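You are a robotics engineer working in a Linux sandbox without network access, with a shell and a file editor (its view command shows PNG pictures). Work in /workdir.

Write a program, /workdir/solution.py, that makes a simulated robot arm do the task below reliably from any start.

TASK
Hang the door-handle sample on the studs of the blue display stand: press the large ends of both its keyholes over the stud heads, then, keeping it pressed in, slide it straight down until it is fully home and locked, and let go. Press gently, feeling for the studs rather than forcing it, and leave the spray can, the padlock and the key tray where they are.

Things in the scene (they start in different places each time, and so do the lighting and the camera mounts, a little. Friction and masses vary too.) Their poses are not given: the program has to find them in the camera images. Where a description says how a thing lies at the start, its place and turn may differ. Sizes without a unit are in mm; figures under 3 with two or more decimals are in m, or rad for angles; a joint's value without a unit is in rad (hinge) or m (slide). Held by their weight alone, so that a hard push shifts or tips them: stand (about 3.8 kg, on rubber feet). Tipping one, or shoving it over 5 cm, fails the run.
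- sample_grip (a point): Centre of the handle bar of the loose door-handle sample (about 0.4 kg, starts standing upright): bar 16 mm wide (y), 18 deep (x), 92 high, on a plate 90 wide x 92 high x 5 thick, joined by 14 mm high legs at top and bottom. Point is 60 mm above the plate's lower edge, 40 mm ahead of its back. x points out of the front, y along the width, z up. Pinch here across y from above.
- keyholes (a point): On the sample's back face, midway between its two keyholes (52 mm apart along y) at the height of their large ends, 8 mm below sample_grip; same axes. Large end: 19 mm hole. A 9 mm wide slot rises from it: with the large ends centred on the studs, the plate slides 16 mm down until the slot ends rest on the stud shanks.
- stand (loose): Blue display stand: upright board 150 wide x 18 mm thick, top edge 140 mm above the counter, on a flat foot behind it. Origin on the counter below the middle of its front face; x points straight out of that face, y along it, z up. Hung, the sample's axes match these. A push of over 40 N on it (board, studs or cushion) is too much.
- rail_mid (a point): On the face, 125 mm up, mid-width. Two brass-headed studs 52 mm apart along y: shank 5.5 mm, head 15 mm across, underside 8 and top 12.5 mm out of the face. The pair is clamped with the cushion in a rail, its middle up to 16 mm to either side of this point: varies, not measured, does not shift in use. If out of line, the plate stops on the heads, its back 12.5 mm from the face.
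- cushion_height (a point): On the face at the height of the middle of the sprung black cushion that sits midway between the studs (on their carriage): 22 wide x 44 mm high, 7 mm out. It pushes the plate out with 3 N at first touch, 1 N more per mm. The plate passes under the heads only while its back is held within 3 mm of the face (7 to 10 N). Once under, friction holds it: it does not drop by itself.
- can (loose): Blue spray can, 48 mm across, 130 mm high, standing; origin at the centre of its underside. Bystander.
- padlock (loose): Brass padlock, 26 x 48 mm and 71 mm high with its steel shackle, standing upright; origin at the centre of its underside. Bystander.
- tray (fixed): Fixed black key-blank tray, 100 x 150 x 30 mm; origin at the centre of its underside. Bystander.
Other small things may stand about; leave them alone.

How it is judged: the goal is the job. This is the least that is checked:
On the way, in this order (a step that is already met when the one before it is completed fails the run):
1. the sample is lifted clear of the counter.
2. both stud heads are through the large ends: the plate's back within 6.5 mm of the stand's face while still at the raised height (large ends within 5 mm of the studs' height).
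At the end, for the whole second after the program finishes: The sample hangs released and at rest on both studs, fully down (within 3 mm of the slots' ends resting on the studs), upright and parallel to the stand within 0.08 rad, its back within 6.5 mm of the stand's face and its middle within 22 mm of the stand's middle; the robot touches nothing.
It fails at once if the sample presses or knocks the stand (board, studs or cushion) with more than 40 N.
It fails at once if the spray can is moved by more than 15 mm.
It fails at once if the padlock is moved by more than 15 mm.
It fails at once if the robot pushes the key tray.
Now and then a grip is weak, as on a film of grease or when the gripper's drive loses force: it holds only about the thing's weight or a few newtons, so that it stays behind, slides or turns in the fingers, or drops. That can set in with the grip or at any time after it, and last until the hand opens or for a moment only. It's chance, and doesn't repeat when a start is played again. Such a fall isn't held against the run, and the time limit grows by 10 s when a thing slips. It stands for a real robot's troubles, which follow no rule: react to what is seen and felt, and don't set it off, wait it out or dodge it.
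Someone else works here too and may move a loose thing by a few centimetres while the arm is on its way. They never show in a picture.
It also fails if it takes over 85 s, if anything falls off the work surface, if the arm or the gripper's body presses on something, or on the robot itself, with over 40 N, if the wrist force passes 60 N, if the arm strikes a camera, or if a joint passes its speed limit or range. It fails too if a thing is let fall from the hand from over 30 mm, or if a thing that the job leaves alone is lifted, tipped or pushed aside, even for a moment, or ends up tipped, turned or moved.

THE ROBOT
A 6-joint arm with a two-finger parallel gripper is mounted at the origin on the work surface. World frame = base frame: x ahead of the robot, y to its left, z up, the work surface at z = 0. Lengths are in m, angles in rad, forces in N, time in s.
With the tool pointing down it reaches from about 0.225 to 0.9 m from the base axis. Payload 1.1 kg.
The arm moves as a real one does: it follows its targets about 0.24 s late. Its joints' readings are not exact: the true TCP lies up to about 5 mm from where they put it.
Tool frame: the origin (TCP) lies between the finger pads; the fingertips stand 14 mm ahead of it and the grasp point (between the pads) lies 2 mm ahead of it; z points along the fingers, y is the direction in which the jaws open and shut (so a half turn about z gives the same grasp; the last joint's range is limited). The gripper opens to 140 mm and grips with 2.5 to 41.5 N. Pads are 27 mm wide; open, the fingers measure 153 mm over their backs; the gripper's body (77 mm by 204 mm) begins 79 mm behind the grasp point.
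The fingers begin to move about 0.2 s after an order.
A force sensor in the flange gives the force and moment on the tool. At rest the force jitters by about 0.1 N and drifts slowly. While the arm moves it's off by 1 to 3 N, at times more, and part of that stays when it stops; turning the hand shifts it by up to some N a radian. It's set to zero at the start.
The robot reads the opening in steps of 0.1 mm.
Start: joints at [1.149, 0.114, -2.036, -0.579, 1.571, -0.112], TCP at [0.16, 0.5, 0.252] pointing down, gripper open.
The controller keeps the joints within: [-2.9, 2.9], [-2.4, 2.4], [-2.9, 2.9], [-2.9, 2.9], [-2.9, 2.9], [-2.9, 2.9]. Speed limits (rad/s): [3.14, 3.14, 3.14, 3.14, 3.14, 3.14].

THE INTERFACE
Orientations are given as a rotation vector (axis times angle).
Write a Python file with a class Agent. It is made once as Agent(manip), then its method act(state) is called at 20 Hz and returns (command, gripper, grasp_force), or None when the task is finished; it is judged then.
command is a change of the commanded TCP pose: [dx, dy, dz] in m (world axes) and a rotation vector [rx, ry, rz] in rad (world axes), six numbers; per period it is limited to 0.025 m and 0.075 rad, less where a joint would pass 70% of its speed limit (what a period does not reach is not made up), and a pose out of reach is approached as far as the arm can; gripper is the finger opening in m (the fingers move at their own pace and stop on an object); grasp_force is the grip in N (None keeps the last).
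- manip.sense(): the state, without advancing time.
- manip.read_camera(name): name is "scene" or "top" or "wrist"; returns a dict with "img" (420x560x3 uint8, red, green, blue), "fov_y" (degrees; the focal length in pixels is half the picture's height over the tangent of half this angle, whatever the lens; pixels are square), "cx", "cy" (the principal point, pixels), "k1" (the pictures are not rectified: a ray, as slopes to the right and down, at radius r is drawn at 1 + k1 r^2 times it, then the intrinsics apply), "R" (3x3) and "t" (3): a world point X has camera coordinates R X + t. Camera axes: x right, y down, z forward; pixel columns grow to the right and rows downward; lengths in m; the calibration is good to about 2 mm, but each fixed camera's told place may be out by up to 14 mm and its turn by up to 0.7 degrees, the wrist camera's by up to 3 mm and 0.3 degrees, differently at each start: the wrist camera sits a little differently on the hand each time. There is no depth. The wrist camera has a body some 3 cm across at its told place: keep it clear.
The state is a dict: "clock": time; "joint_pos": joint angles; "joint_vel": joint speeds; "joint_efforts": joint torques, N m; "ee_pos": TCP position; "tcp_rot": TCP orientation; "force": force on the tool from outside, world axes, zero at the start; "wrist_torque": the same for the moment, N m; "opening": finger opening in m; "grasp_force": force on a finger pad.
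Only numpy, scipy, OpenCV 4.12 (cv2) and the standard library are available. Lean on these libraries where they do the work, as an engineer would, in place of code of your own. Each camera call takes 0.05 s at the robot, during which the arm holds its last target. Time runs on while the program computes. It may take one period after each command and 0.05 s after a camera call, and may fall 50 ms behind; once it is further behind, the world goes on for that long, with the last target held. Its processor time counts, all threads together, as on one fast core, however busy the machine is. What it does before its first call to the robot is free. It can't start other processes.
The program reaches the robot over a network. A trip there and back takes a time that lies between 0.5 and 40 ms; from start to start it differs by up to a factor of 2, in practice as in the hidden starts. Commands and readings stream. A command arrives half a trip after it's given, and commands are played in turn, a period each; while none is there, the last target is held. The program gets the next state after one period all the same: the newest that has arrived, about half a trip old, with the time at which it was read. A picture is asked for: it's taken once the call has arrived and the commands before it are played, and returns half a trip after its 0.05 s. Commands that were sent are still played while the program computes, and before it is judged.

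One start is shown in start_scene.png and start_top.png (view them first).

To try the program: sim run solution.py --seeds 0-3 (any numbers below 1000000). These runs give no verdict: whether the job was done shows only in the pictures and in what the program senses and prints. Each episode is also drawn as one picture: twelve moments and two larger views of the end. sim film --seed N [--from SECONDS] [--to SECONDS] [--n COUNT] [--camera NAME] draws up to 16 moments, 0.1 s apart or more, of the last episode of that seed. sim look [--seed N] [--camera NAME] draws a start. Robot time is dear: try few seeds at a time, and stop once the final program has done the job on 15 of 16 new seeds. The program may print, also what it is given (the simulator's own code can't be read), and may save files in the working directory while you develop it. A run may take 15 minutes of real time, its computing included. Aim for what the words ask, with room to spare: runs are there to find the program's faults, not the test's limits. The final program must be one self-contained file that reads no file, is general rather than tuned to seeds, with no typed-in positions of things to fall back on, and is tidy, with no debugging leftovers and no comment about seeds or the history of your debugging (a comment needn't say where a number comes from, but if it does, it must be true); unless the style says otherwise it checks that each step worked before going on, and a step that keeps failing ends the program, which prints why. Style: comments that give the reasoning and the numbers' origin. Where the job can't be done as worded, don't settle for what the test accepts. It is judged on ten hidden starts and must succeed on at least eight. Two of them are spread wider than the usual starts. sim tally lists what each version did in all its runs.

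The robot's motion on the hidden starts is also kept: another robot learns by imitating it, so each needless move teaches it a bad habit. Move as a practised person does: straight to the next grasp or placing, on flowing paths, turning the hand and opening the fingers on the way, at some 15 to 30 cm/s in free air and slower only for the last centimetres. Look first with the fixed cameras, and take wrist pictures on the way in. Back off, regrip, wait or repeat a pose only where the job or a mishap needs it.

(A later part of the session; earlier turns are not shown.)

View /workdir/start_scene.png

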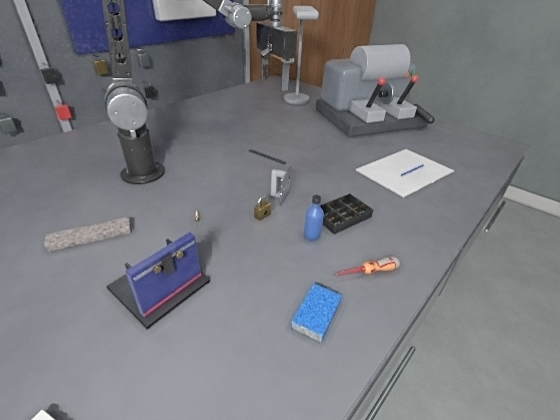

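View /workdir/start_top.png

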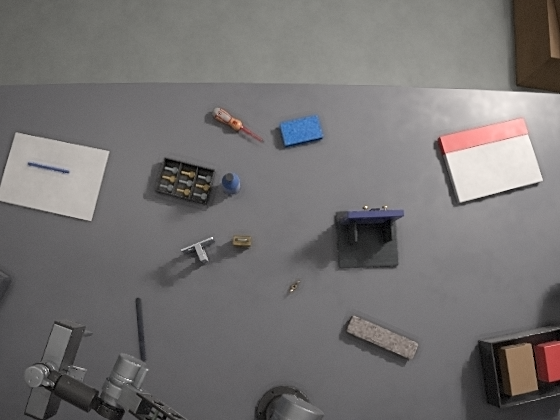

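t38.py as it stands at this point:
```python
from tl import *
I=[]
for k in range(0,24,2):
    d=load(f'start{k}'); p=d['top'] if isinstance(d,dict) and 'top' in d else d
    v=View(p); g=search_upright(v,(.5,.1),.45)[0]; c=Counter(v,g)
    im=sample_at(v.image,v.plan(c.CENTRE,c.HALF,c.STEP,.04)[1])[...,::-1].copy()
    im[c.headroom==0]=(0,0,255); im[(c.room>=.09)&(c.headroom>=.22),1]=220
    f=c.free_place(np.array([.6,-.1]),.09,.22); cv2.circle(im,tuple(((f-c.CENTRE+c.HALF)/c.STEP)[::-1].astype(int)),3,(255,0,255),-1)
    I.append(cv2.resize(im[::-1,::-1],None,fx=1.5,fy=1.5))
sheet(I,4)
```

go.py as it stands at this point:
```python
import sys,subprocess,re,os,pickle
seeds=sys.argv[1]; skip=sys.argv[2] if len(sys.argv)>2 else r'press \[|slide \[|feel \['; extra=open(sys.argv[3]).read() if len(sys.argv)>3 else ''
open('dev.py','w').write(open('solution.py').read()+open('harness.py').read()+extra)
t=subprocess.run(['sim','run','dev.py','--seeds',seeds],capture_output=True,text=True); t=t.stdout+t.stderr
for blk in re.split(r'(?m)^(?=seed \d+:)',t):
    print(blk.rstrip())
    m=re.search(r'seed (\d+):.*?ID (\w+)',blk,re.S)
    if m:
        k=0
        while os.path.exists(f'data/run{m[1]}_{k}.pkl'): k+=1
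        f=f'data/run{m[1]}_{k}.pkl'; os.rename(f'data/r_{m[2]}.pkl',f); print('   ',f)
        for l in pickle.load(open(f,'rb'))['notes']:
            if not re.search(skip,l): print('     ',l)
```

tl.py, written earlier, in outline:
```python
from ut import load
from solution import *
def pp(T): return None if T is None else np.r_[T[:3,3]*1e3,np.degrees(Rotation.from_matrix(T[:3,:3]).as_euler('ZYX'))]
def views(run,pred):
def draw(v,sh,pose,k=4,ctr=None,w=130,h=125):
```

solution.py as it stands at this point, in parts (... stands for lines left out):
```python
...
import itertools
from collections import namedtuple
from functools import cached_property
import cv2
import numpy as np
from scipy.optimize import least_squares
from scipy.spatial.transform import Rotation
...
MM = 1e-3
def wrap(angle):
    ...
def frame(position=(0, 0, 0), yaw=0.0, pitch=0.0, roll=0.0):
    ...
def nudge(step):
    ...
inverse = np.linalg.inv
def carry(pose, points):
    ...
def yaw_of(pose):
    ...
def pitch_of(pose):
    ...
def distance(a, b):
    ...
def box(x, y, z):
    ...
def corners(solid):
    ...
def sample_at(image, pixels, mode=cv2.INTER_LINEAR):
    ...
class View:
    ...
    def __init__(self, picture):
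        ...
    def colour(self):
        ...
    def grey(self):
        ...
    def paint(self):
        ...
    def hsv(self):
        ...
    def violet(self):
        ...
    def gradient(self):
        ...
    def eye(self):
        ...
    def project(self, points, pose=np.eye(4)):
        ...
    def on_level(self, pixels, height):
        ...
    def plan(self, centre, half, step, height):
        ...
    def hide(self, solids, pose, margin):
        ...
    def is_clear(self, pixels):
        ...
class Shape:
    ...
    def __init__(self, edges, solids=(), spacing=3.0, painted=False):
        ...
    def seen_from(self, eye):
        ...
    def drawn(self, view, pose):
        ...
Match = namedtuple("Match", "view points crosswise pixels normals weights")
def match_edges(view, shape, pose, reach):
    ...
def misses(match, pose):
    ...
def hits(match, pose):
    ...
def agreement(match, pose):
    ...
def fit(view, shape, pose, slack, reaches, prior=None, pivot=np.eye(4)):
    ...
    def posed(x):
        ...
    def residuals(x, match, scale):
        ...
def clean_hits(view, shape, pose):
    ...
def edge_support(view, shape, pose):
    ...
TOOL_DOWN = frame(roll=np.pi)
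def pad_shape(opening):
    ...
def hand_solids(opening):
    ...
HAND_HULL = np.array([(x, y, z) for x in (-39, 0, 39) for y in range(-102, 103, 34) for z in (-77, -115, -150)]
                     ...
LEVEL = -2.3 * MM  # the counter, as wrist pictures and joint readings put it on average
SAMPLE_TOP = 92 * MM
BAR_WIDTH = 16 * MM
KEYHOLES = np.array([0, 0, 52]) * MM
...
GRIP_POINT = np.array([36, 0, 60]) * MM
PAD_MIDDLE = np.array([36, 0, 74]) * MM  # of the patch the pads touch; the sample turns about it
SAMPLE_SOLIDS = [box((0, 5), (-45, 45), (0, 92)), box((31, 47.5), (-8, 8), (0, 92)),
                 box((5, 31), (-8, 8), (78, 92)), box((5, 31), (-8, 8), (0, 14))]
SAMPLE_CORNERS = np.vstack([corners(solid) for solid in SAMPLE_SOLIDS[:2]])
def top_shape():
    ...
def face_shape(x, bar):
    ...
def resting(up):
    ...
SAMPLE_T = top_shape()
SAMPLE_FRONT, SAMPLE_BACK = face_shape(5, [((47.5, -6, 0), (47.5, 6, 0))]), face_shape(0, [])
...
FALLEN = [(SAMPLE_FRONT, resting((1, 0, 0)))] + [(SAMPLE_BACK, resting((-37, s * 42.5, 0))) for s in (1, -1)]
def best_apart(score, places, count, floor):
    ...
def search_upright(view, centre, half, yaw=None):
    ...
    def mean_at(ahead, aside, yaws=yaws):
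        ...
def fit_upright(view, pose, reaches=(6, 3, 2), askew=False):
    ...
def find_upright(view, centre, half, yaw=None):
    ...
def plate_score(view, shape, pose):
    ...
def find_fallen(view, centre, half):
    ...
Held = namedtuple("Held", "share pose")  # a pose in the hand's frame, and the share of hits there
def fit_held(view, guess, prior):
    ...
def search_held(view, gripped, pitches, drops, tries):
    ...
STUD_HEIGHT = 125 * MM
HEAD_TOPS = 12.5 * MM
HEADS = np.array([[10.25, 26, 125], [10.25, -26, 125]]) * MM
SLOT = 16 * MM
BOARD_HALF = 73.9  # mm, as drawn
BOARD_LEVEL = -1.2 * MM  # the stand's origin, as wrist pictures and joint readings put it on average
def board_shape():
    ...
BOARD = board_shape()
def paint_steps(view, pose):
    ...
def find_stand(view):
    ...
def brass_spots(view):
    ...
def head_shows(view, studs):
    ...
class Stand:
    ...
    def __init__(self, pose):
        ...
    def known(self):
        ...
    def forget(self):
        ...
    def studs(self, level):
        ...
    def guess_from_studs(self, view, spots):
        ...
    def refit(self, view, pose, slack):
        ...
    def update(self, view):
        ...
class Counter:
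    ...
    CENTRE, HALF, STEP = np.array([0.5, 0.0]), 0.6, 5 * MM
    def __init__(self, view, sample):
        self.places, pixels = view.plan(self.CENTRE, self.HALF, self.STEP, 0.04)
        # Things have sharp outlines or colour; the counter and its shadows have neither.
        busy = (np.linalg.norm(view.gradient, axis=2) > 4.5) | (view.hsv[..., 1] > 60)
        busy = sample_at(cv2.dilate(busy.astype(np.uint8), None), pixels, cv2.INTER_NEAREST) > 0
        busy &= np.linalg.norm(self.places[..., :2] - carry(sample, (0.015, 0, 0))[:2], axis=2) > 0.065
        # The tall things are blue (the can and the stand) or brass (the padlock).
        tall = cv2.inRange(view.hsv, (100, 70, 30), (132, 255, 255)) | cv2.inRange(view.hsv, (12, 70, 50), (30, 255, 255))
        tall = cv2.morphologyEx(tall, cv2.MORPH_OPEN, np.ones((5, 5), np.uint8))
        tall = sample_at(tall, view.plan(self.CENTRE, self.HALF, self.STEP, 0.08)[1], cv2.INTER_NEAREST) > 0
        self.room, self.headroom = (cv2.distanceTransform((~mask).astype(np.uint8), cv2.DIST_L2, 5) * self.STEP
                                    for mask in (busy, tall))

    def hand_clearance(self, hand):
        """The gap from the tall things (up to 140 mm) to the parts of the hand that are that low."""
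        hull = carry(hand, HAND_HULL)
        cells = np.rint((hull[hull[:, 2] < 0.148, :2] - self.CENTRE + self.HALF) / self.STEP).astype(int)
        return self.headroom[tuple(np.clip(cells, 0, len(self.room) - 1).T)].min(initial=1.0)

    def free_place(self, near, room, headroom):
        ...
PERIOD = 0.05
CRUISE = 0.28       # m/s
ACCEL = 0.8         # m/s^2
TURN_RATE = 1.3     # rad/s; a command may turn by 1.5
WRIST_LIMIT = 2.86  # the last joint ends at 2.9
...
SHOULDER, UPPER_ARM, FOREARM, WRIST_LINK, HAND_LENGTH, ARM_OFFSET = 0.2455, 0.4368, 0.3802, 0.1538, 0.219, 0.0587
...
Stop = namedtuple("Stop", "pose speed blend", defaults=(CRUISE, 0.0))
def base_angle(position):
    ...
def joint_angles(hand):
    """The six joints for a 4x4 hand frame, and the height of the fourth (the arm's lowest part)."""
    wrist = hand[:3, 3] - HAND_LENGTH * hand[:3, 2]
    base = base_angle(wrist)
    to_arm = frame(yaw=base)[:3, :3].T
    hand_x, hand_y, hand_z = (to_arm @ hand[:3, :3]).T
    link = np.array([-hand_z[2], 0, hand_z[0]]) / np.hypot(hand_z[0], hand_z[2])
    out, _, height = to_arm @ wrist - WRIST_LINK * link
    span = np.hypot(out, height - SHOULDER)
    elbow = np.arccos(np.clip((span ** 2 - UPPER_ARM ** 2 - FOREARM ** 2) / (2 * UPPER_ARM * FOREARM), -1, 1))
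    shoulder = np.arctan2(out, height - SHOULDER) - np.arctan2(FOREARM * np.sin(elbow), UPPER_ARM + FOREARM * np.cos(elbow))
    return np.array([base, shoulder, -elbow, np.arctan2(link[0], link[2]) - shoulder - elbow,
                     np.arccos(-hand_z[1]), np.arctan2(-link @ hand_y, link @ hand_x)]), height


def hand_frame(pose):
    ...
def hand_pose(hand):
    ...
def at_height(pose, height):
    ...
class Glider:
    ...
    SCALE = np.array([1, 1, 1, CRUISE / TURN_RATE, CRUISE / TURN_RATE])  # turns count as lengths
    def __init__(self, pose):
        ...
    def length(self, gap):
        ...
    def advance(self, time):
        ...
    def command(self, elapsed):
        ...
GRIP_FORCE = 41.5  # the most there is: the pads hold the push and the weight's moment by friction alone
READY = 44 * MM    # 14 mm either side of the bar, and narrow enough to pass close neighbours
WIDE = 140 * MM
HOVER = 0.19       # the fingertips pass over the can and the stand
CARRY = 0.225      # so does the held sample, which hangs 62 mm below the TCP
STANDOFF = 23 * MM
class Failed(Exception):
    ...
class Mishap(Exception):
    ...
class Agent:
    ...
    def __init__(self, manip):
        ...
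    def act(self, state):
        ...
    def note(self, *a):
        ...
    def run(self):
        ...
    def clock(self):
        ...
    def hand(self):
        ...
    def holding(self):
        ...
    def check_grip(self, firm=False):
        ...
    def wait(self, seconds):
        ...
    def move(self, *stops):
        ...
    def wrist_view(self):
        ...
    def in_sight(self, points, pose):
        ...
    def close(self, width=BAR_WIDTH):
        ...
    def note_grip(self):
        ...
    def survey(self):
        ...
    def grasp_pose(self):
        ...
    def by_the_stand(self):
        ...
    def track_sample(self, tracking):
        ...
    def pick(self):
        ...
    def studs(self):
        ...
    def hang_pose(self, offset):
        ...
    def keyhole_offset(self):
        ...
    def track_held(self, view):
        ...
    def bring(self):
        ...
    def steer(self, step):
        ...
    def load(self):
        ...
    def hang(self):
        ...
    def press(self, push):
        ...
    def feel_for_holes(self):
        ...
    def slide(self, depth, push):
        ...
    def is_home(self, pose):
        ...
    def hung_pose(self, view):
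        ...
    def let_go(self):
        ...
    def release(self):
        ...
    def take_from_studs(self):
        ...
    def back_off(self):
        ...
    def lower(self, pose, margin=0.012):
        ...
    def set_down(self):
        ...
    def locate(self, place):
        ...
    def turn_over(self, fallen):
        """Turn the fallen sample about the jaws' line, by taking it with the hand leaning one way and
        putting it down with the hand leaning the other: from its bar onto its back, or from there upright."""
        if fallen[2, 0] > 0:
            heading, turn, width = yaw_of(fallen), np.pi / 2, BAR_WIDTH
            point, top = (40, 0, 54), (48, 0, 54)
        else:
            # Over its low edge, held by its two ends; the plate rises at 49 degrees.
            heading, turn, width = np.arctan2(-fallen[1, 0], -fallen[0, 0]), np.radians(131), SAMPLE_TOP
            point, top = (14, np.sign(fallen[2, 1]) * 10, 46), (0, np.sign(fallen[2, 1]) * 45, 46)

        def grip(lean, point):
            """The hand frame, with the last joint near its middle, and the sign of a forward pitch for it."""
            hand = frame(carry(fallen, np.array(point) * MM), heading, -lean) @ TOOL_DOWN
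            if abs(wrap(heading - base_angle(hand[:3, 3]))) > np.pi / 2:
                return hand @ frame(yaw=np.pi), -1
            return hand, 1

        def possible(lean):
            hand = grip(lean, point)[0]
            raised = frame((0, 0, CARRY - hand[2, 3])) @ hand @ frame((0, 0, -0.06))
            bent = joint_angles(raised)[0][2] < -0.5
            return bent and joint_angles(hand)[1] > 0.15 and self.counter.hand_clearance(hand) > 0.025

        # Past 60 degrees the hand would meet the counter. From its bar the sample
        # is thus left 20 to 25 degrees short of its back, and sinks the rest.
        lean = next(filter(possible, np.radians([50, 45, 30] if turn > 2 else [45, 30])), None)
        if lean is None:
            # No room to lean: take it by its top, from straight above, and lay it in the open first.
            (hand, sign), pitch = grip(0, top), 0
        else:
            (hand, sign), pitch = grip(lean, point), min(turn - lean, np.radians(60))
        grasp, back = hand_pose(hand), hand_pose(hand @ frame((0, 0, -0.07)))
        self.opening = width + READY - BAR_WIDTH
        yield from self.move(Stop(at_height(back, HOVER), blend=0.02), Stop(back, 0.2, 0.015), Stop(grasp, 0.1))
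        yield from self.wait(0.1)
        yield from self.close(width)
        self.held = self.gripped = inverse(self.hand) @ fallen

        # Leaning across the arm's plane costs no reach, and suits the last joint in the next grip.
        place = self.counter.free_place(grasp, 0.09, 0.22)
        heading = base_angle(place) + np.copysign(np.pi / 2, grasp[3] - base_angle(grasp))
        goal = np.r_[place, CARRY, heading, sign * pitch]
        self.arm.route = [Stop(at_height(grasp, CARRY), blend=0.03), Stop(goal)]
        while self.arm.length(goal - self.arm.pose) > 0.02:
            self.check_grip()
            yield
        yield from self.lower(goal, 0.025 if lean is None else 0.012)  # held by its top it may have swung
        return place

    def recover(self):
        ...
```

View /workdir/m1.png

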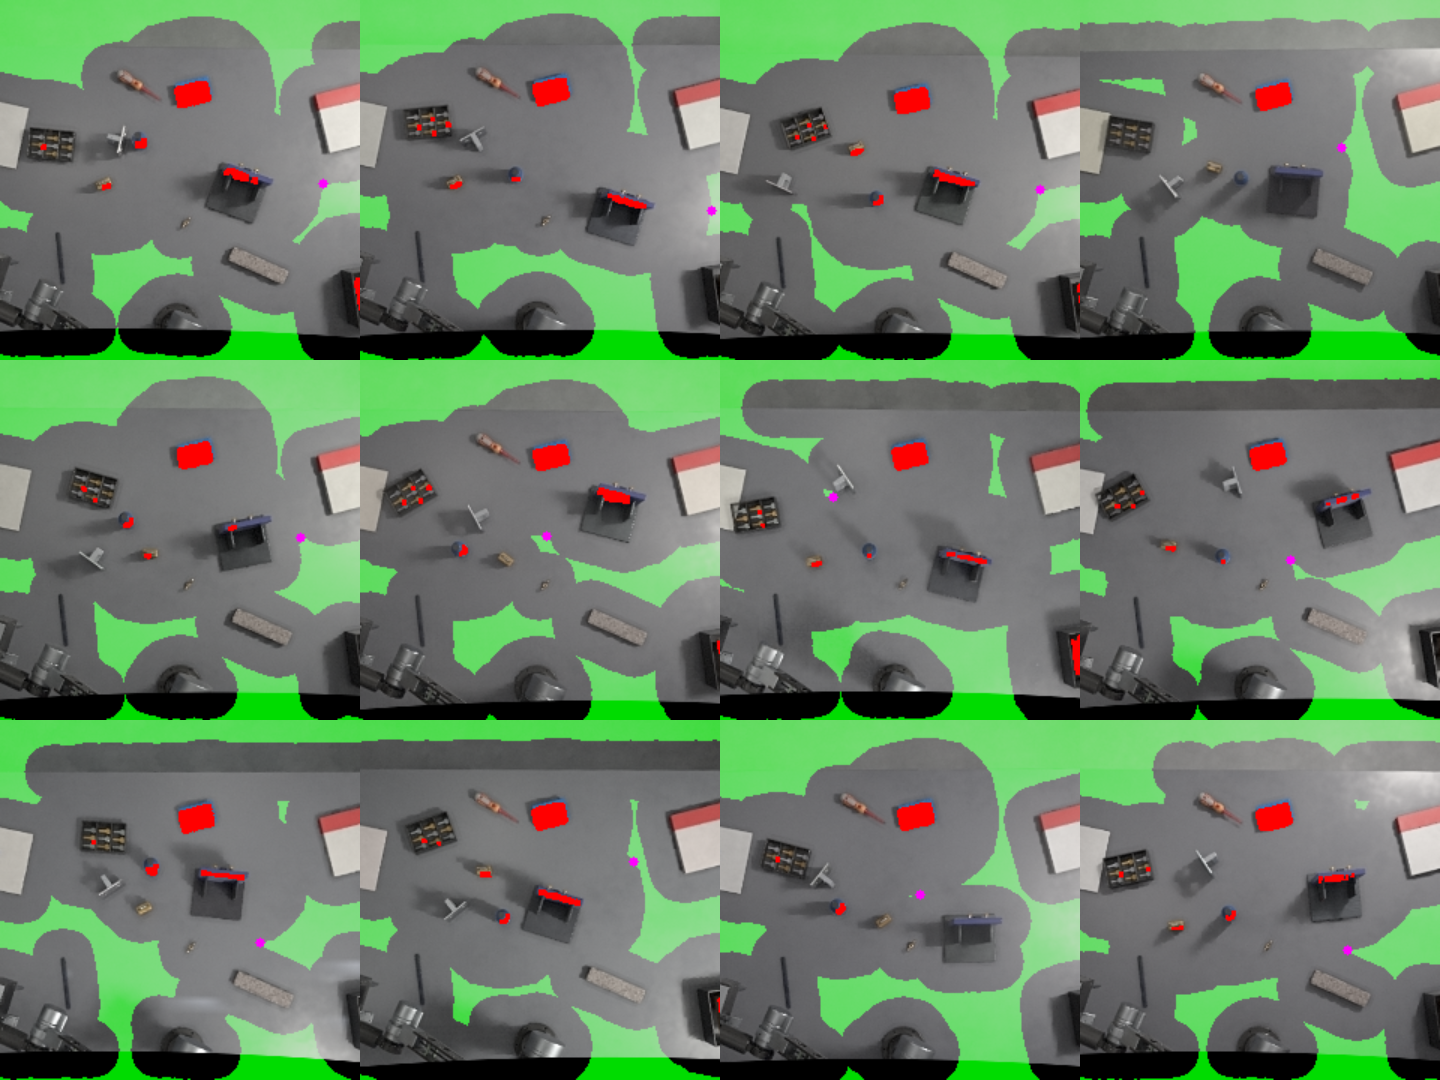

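```bash
cd /workdir && python3 - <<'E'
s=open('solution.py').read()
a=s.index('        tall = cv2.inRange(view.hsv, (100'); b=s.index('        tall = sample_at(tall')
s=s[:a]+'''        tall = cv2.inRange(view.hsv, (100, 45, 25), (132, 255, 255)) | cv2.inRange(view.hsv, (12, 55, 40), (30, 255, 255))
        tall = cv2.morphologyEx(tall, cv2.MORPH_OPEN, np.ones((4, 4), np.uint8))
'''+s[b:]
open('solution.py','w').write(s)
E
python3 t38.py
```

View /workdir/m1.png

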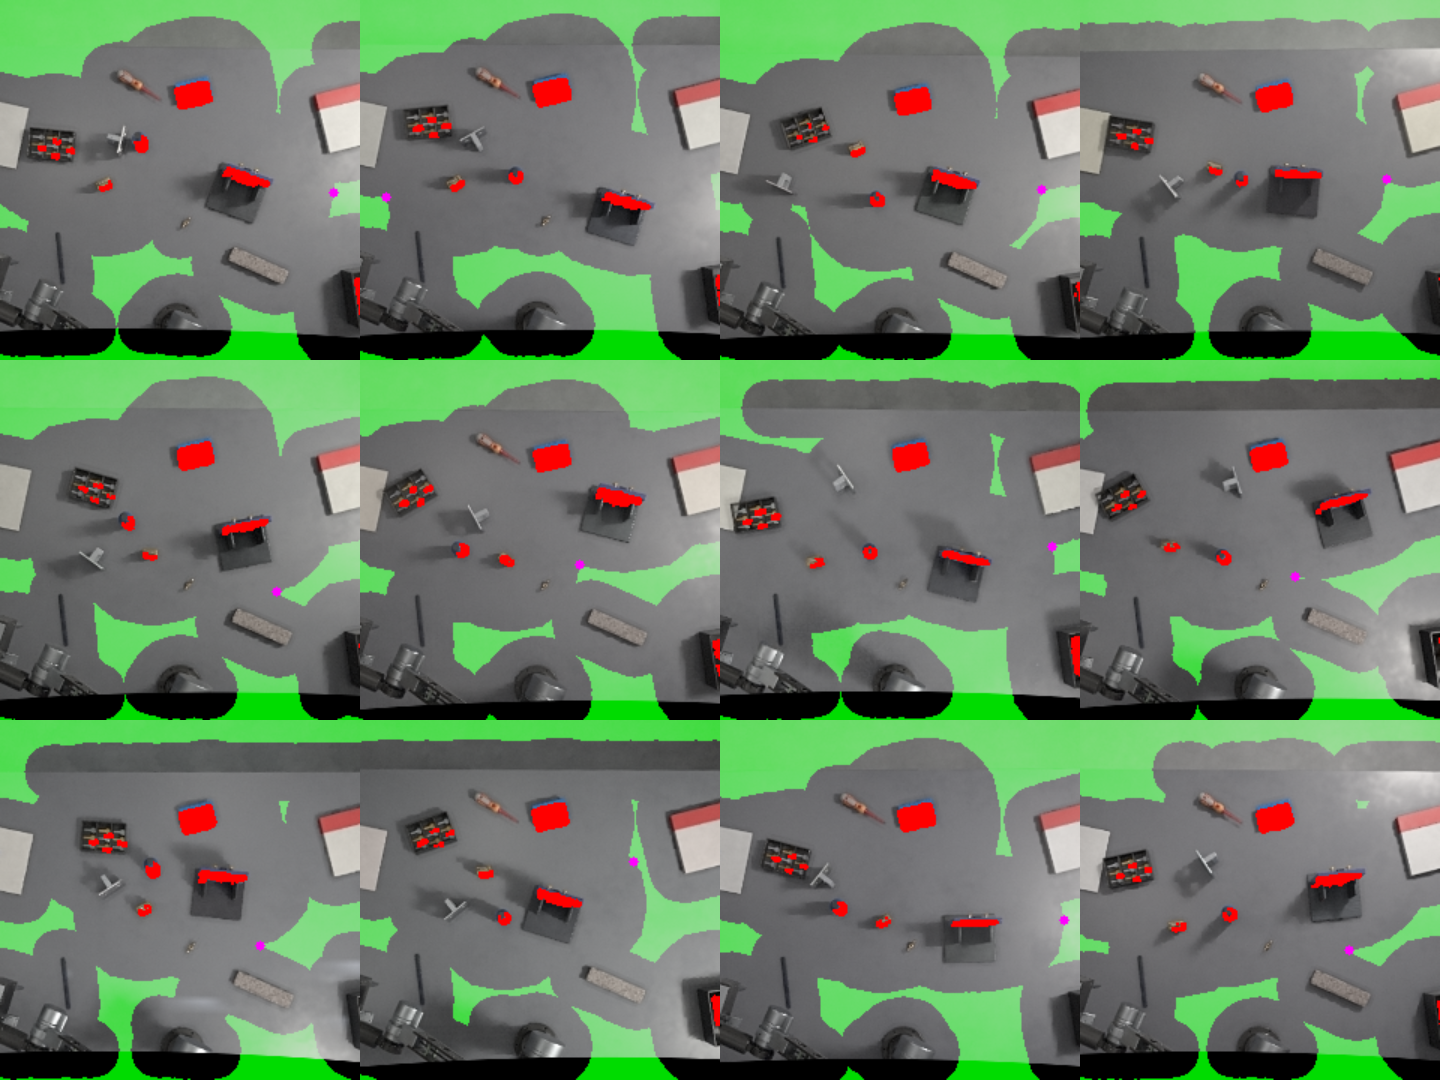

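```bash
cd /workdir && python3 - <<'E'
s=open('solution.py').read()
def rep(a,b,n=1):
    global s
    assert s.count(a)==n,(a,s.count(a)); s=s.replace(a,b)
rep('''and the height of the fourth (the arm's lowest part)."""''','''and where the fifth and the fourth are."""''')
rep('''link @ hand_x)]), height''','''link @ hand_x)]), \\
        np.array([wrist, wrist - WRIST_LINK * link @ to_arm])''')
rep('''    return np.array([base, shoulder, -elbow, np.arctan2(link[0], link[2]) - shoulder - elbow,
                     np.arccos(-hand_z[1]), np.arctan2(-link @ hand_y, link @ hand_x)]), \\
        np.array([wrist''','''    joints = np.array([base, shoulder, -elbow, np.arctan2(link[0], link[2]) - shoulder - elbow,
                       np.arccos(-hand_z[1]), np.arctan2(-link @ hand_y, link @ hand_x)])
    return joints, np.array([wrist''')
rep('''to the parts of the hand that are that low."""
        hull = carry(hand, HAND_HULL)
''','''to the parts of the hand and wrist that are that low."""
        wrist = np.linspace(*joint_angles(hand)[1], 4)[:, None] + corners(box((-35, 35), (-35, 35), (-50, 0)))
        hull = np.vstack([carry(hand, HAND_HULL), *wrist])
''')
rep('''            return bent and joint_angles(hand)[1] > 0.15 and''','''            return bent and joint_angles(hand)[1][1, 2] > 0.15 and''')
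rep('''        place = self.counter.free_place(grasp, 0.09, 0.22)
        heading = base_angle(place) + np.copysign(np.pi / 2, grasp[3] - base_angle(grasp))
        goal = np.r_[place, CARRY, heading, sign * pitch]
''','''        place = self.counter.free_place(grasp, 0.09, 0.2)
        quarter = np.copysign(np.pi / 2, grasp[3] - base_angle(grasp))
        goal = max((np.r_[place, CARRY, base_angle(place) + way, sign * pitch] for way in (quarter, -quarter)),
                   key=lambda pose: min(self.counter.hand_clearance(hand_frame(at_height(pose, 0.035))), 0.04))
''')
open('solution.py','w').write(s)
E
S='press \[|slide \[|feel \[|held|stand [TF]|sample \[|mount|top'
echo "[('hang/slide',0.3,99,3.0)]" > weak.txt; python3 go.py 15 "$S" tw.py; echo "[('bring',1.6,99,2.5)]" > weak.txt; python3 go.py 16 "$S" tw.py
```

```text

seed 15: ran (53.29 s, 0.63 s of it while the program computed)
  peaks (forces smoothed over 0.04 s; joint_speed as a share of its limit): {'wrist_N': 17.15, 'joint_speed': 0.47}
  printed:
    WEAK ('hang/slide', 0.3, 99, 3.0)
    11.2 s: the grip is too weak to press with
    ID 9c3f3e49
seed 15 drawn, picture: /workdir/pics/film_52_15.png
1 run
    data/run15_1.pkl
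      0.0 >> pick
      2.525 sample None [613.09 153.97 195.64]
      4.4083 closed 0.0158 41.486
      4.4083 >> bring
      9.3083 >> hang/press
      10.8583 >> hang/slide
      11.225 >> recover/back_off
      12.625 >> recover/set_down
      12.925 set_down 0.9565 [  1.72   0.19  -2.29  -0.5  -35.47   0.3 ]
      13.85 >> recover/set_down/lower
      16.8 >> recover/set_down/lower/let_go
      17.05 >> recover/set_down/lower
      17.65 >> recover/locate
      18.85 locate [ 647.72 -203.8    -1.21  158.74  -88.82  179.82]
      18.85 >> recover/turn_over
      21.375 closed 0.0158 41.4994
      23.325 >> recover/turn_over/lower
      26.525 >> recover/turn_over/lower/let_go
      26.775 >> recover/turn_over/lower
      27.375 >> recover/locate
      28.675 locate [ 645.41 -284.96   -2.8  -111.25  -88.76  168.17]
      28.675 >> recover/turn_over
      33.5083 closed 0.0158 41.5017
      35.6583 >> recover/turn_over/lower
      38.0583 >> recover/turn_over/lower/let_go
      38.3083 >> recover/turn_over/lower
      38.9083 >> recover/locate
      40.7583 locate [ 594.8  -366.02   -2.37   57.13    0.      0.  ]
      40.7583 >> pick
      44.8 closed 0.0158 41.4939
      44.8 >> bring
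      48.175 >> hang/press
      49.775 >> hang/slide
      50.9333 home [  3.95  -0.39 -15.43] [ 3.34  0.13 15.11]
      50.9333 >> release/let_go
      51.1833 >> release
      51.9333 hung [ 0.   -1.87 -2.57  0.23  0.    0.  ] 1.0
      51.9333 >> 

seed 16: ran (55.03 s, 1.07 s of it while the program computed)
  peaks (forces smoothed over 0.04 s; joint_speed as a share of its limit): {'wrist_N': 15.47, 'joint_speed': 0.59}; upsets: ['sample was moved 20 mm at 1.5 s']
  printed:
    WEAK ('bring', 1.6, 99, 2.5)
    5.4 s: the sample has slipped in the fingers
    ID edd884da
seed 16 drawn, picture: /workdir/pics/film_53_16.png
1 run
    data/run16_1.pkl
      0.0 >> pick
      3.575 closed 0.0158 41.5
      3.575 >> bring
      5.3583 >> recover/set_down
      5.7167 set_down 0.2086 [  0.05  -0.55 -20.03   0.18  -4.37  -0.01]
      5.7167 >> recover/locate
      6.4833 locate [649.44 -81.81  36.27  45.5   40.7   89.97]
      6.4833 >> recover/turn_over
      9.3417 closed 0.0909 41.5344
      11.5417 >> recover/turn_over/lower
      14.5917 >> recover/turn_over/lower/let_go
      14.8417 >> recover/turn_over/lower
      15.4417 >> recover/locate
      16.6417 locate [ 472.86 -412.47   34.73   47.11   40.46   90.64]
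      16.6417 >> recover/turn_over
      21.6083 closed 0.0918 41.495
      24.0083 >> recover/turn_over/lower
      26.6083 >> recover/turn_over/lower/let_go
      26.8583 >> recover/turn_over/lower
      27.4583 >> recover/locate
      29.6083 locate [ 490.2  -387.58   -2.13  -64.28  -88.99 -160.16]
      29.6083 >> recover/turn_over
      33.3417 closed 0.0158 41.4998
      35.9917 >> recover/turn_over/lower
      38.5417 >> recover/turn_over/lower/let_go
      38.7917 >> recover/turn_over/lower
      39.3917 >> recover/locate
      41.4917 locate [ 556.21 -390.85   -2.51 -133.68    0.      0.  ]
      41.4917 >> pick
      45.5 closed 0.0158 41.4573
      45.5 >> bring
      49.8083 >> hang/press
      51.3583 >> hang/slide
      52.6667 home [  3.32  -0.6  -16.38] [ 5.61  1.74 12.42]
      52.6667 >> release/let_go
      52.9167 >> release
      53.6667 hung [ 0.   -0.61 -1.4  -0.04  0.    0.  ] 1.0
      53.6667 >>
```

```bash
cd /workdir && sim film --seed 16 --from 7 --to 41 --n 16
```

```text
picture: /workdir/pics/part_0_16.png
```

View /workdir/pics/part_0_16.png

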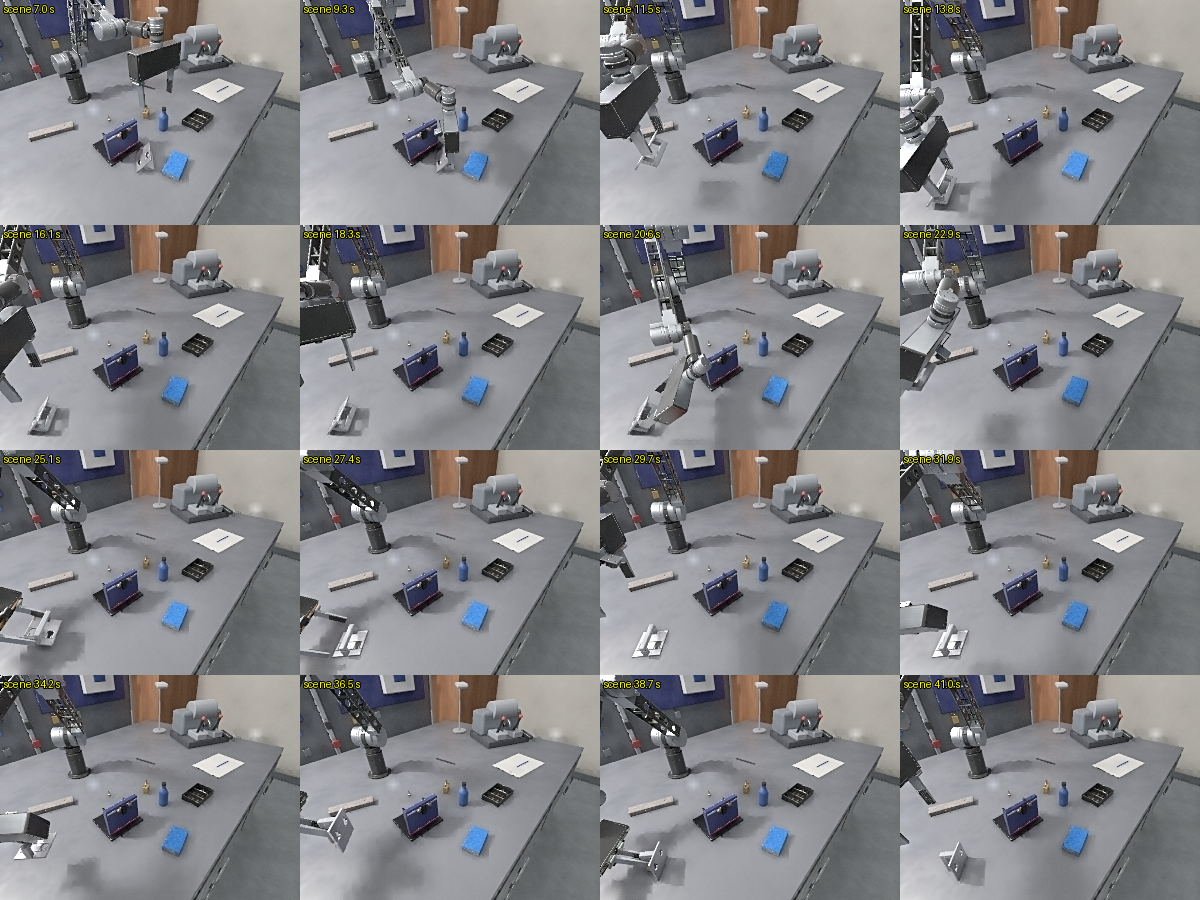

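```bash
cd /workdir && sim tally | tail -5; python3 -c "
from tl import *
d=load('start0'); print({k:View(d[k]).eye for k in ('top','scene')})"
cat > tw2.py <<'E'
_bring=_Base.bring
def bring(s):
    yield from _bring(s)
    if not hasattr(s,'biased'):
        s.biased=1; s.stand.rail+=BIAS[0]*MM; s.level+=BIAS[1]*MM
        yield from s.move(Stop(s.hang_pose((STANDOFF,0,0)))); yield from s.wait(.3)
_Base.bring=bring
BIAS=(3.5,-2.5)
E
cat tw.py > tw3.py; cat >> tw3.py <<'E'
_act=_Base.act
def act(s,st):
    if st['grasp_force']>1: st=dict(st,grasp_force=41.5)
    return _act(s,st)
_Base.act=act
E
echo "WRIST_LIMIT=2.55" > tw4.py
S='press \[|slide \[|feel \[|held|stand [TF]|sample \[|mount|top'
python3 go.py 17 "$S" tw2.py
echo "[('hang/slide',0.85,99,3.0)]" > weak.txt; python3 go.py 18 "$S" tw.py; echo "[('bring',1.3,0.15,2.5)]" > weak.txt; python3 go.py 19 "$S" tw.py;  echo "[('hang/press',1.0,99,3.0)]" > weak.txt; python3 go.py 20 "$S" tw3.py; python3 go.py 2 "$S" tw4.py
```

```text
version 9, dev.py: 4 runs, on seeds 9-12; peak wrist force 18 N, highest fall 0 mm, largest shift of a thing to be left alone 0 mm
version 10, dev.py: 2 runs, on seeds 11,13; peak wrist force 33 N, highest fall 0 mm, largest shift of a thing to be left alone 0 mm
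version 11, dev.py: 3 runs, on seeds 14-16; peak wrist force 20 N, highest fall 67 mm, largest shift of a thing to be left alone 0 mm
version 12, dev.py: 2 runs, on seeds 15-16; peak wrist force 17 N, highest fall 67 mm, largest shift of a thing to be left alone 0 mm
The program as it stands hasn't run.
{'top': array([0.34, 0.05, 1.54]), 'scene': array([ 0.99, -0.44,  0.61])}

seed 17: ran (13.33 s)
  peaks (forces smoothed over 0.04 s; joint_speed as a share of its limit): {'wrist_N': 15.16, 'joint_speed': 0.38}
  printed:
    ID 31ec5f90
seed 17 drawn, picture: /workdir/pics/film_54_17.png
1 run
    data/run17_0.pkl
      0.0 >> pick
      3.85 closed 0.0158 41.5106
      3.85 >> bring/bring
      7.7083 >> bring
      8.1583 >> hang/press
      9.7083 >> hang/slide
      10.975 home [  3.22  -1.22 -14.46] [ 6.31  0.42 10.4 ]
      10.975 >> release/let_go
      11.225 >> release
      11.975 hung [-0.   -1.4  -0.32  0.11  0.    0.  ] 1.0
      11.975 >> 

seed 18: ran (12.27 s)
  peaks (forces smoothed over 0.04 s; joint_speed as a share of its limit): {'wrist_N': 13.74, 'joint_speed': 0.25}; upsets: ['sample was moved 35 mm at 1.5 s']
  printed:
    WEAK ('hang/slide', 0.85, 99, 3.0)
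    9.4 s: the grip is too weak to press with
    ID 22f23a99
seed 18 drawn, picture: /workdir/pics/film_55_18.png
1 run
    data/run18_0.pkl
      0.0 >> pick
      3.2833 closed 0.0158 41.5008
      3.2833 >> bring
      7.0083 >> hang/press
      8.5083 >> hang/slide
      9.4167 >> recover/let_go
      9.6667 >> recover/locate
      10.9167 hung [ 0.01 -0.82 -1.79 -0.03  0.    0.  ] 1.0
      10.9167 locate [510.74 -60.56  52.56 -16.68   0.     0.  ]
      10.9167 >> 

seed 19: ran (37.59 s, 0.34 s of it while the program computed)
  peaks (forces smoothed over 0.04 s; joint_speed as a share of its limit): {'wrist_N': 13.92, 'joint_speed': 0.6}
  printed:
    WEAK ('bring', 1.3, 0.15, 2.5)
    8.5 s: the sample has shifted out of place in the fingers
    ID e1381c4c
seed 19 drawn, picture: /workdir/pics/film_56_19.png
1 run
    data/run19_0.pkl
      0.0 >> pick
      1.8167 sample None [492.27 319.16 207.86]
      3.9667 closed 0.0158 41.5
      3.9667 >> bring
      8.4667 >> recover/set_down
      8.7667 set_down 0.7984 [ -2.39  -0.24 -18.76   0.15 -50.58  -0.11]
      9.6333 >> recover/set_down/lower
      13.1833 >> recover/set_down/lower/let_go
      13.4333 >> recover/set_down/lower
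      14.0333 >> recover/locate
      15.1833 locate [ 536.91 -466.21   -4.18 -108.34  -89.97   73.52]
      15.1833 >> recover/turn_over
      17.9833 closed 0.0158 41.4948
      20.7833 >> recover/turn_over/lower
      23.4333 >> recover/turn_over/lower/let_go
      23.6833 >> recover/turn_over/lower
      24.2833 >> recover/locate
      26.3833 locate [ 501.93 -463.66   -2.4  -141.04    0.      0.  ]
      26.3833 >> pick
      28.2917 closed 0.0158 41.5021
      28.2917 >> bring
      32.5667 >> hang/press
      33.9667 >> hang/slide
      35.225 home [  3.96  -0.62 -15.83] [ 4.36  1.65 12.68]
      35.225 >> release/let_go
      35.475 >> release
      36.225 hung [-0.   -0.98 -1.28  0.02  0.    0.  ] 1.0
      36.225 >> 

seed 20: ran (31.44 s, 0.1 s of it while the program computed)
  peaks (forces smoothed over 0.04 s; joint_speed as a share of its limit): {'wrist_N': 15.41, 'joint_speed': 0.59}; upsets: ['sample was moved 26 mm at 2.2 s']
  printed:
    WEAK ('hang/press', 1.0, 99, 3.0)
    11.0 s: the push has gone before the plate is under the heads
    ID 55565b29
seed 20 drawn, picture: /workdir/pics/film_57_20.png
1 run
    data/run20_0.pkl
      0.0 >> pick
      4.35 closed 0.0158 41.5
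      4.35 >> bring
      8.575 >> hang/press
      10.575 >> hang/slide
      10.9833 >> recover/back_off
      12.7333 >> recover/set_down
      13.0333 set_down 0.3619 [ -0.08   0.33  -9.75  -0.54 -21.36   0.2 ]
      13.9417 >> recover/set_down/lower
      18.7917 >> recover/set_down/lower/let_go
      19.0417 >> recover/set_down/lower
      19.6417 >> recover/locate
      20.8417 hung [0. 0. 0. 0. 0. 0.] 0.0
      20.8417 hung [0. 0. 7. 0. 0. 0.] 0.0
      20.8417 hung [ 0.  0. 14.  0.  0.  0.] 0.0
      20.8417 locate [ 561.55 -228.02   -2.55    4.82    0.      0.  ]
      20.8417 >> pick
      22.75 closed 0.0158 41.5
      22.75 >> bring
      26.675 >> hang/press
      28.125 >> hang/slide
      29.0833 home [  4.57  -1.32 -13.83] [ 5.2   4.14 15.15]
      29.0833 >> release/let_go
      29.3333 >> release
      30.0833 hung [-0.   -1.39 -2.36 -0.08  0.    0.  ] 1.0
      30.0833 >> 

seed 2: ran (50.19 s)
  peaks (forces smoothed over 0.04 s; joint_speed as a share of its limit): {'wrist_N': 17.91, 'joint_speed': 0.59}; upsets: ['sample was moved 19 mm at 3.0 s']
  printed:
    15.0 s: the sample is not where it was seen
    33.8 s: the sample has slipped in the fingers
    ID 4411ec1f
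seed 2 drawn, picture: /workdir/pics/film_58_2.png
1 run
    data/run2_2.pkl
      0.0 >> pick
      3.75 sample None [609.16 189.47 113.97]
      4.6667 sample None [611.57 189.07 153.03]
      5.9583 sample None [610.4  188.82  97.74]
      6.8167 sample None [611.51 188.89 154.74]
      8.1167 sample None [610.49 188.67  97.46]
      8.975 sample None [611.53 188.93 154.93]
      10.2833 sample None [610.51 188.7   97.19]
      11.1417 sample None [611.55 188.92 155.15]
      12.45 sample None [610.35 188.67  95.77]
      13.3083 sample None [611.53 188.92 155.21]
      14.6083 sample None [610.27 188.91  96.05]
      15.0083 >> recover/locate
      16.1583 locate [ 641.53  206.45   -2.28 -150.25    0.      0.  ]
      16.1583 >> pick
      17.4667 sample None [609.84 189.41  88.2 ]
      18.2833 sample None [611.41 189.22 153.15]
      19.5667 sample None [610.45 188.71  97.75]
      20.4333 sample None [611.55 188.95 156.14]
      21.725 sample None [610.46 188.72  97.76]
      22.5833 sample None [611.51 188.95 154.69]
      23.8833 sample None [610.48 188.72  97.46]
      24.7417 sample None [611.53 188.94 154.93]
      26.05 sample None [610.5  188.72  97.19]
      26.9083 sample None [611.53 188.95 155.17]
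      28.2167 sample None [610.34 188.69  95.77]
      29.075 sample None [611.5  188.95 155.25]
      30.9583 closed 0.0158 41.54
      30.9583 >> bring
      33.8333 >> recover/set_down
      34.2 set_down 0.7368 [ -0.51  -0.13  -9.65   0.57 -11.28  -0.11]
      34.6583 >> recover/set_down/lower
      37.9083 >> recover/set_down/lower/let_go
      38.1583 >> recover/set_down/lower
      38.7583 >> recover/locate
      39.9583 locate [ 581.29 -231.4    -2.59  -11.02    0.      0.  ]
      39.9583 >> pick
      41.8667 closed 0.0158 41.5
      41.8667 >> bring
      45.2083 >> hang/press
      46.6583 >> hang/slide
      47.825 home [  3.44  -1.44 -15.79] [ 5.82  1.77 13.15]
      47.825 >> release/let_go
      48.075 >> release
      48.825 hung [ 0.   -1.89 -2.13 -0.1   0.    0.  ] 1.0
      48.825 >>
```

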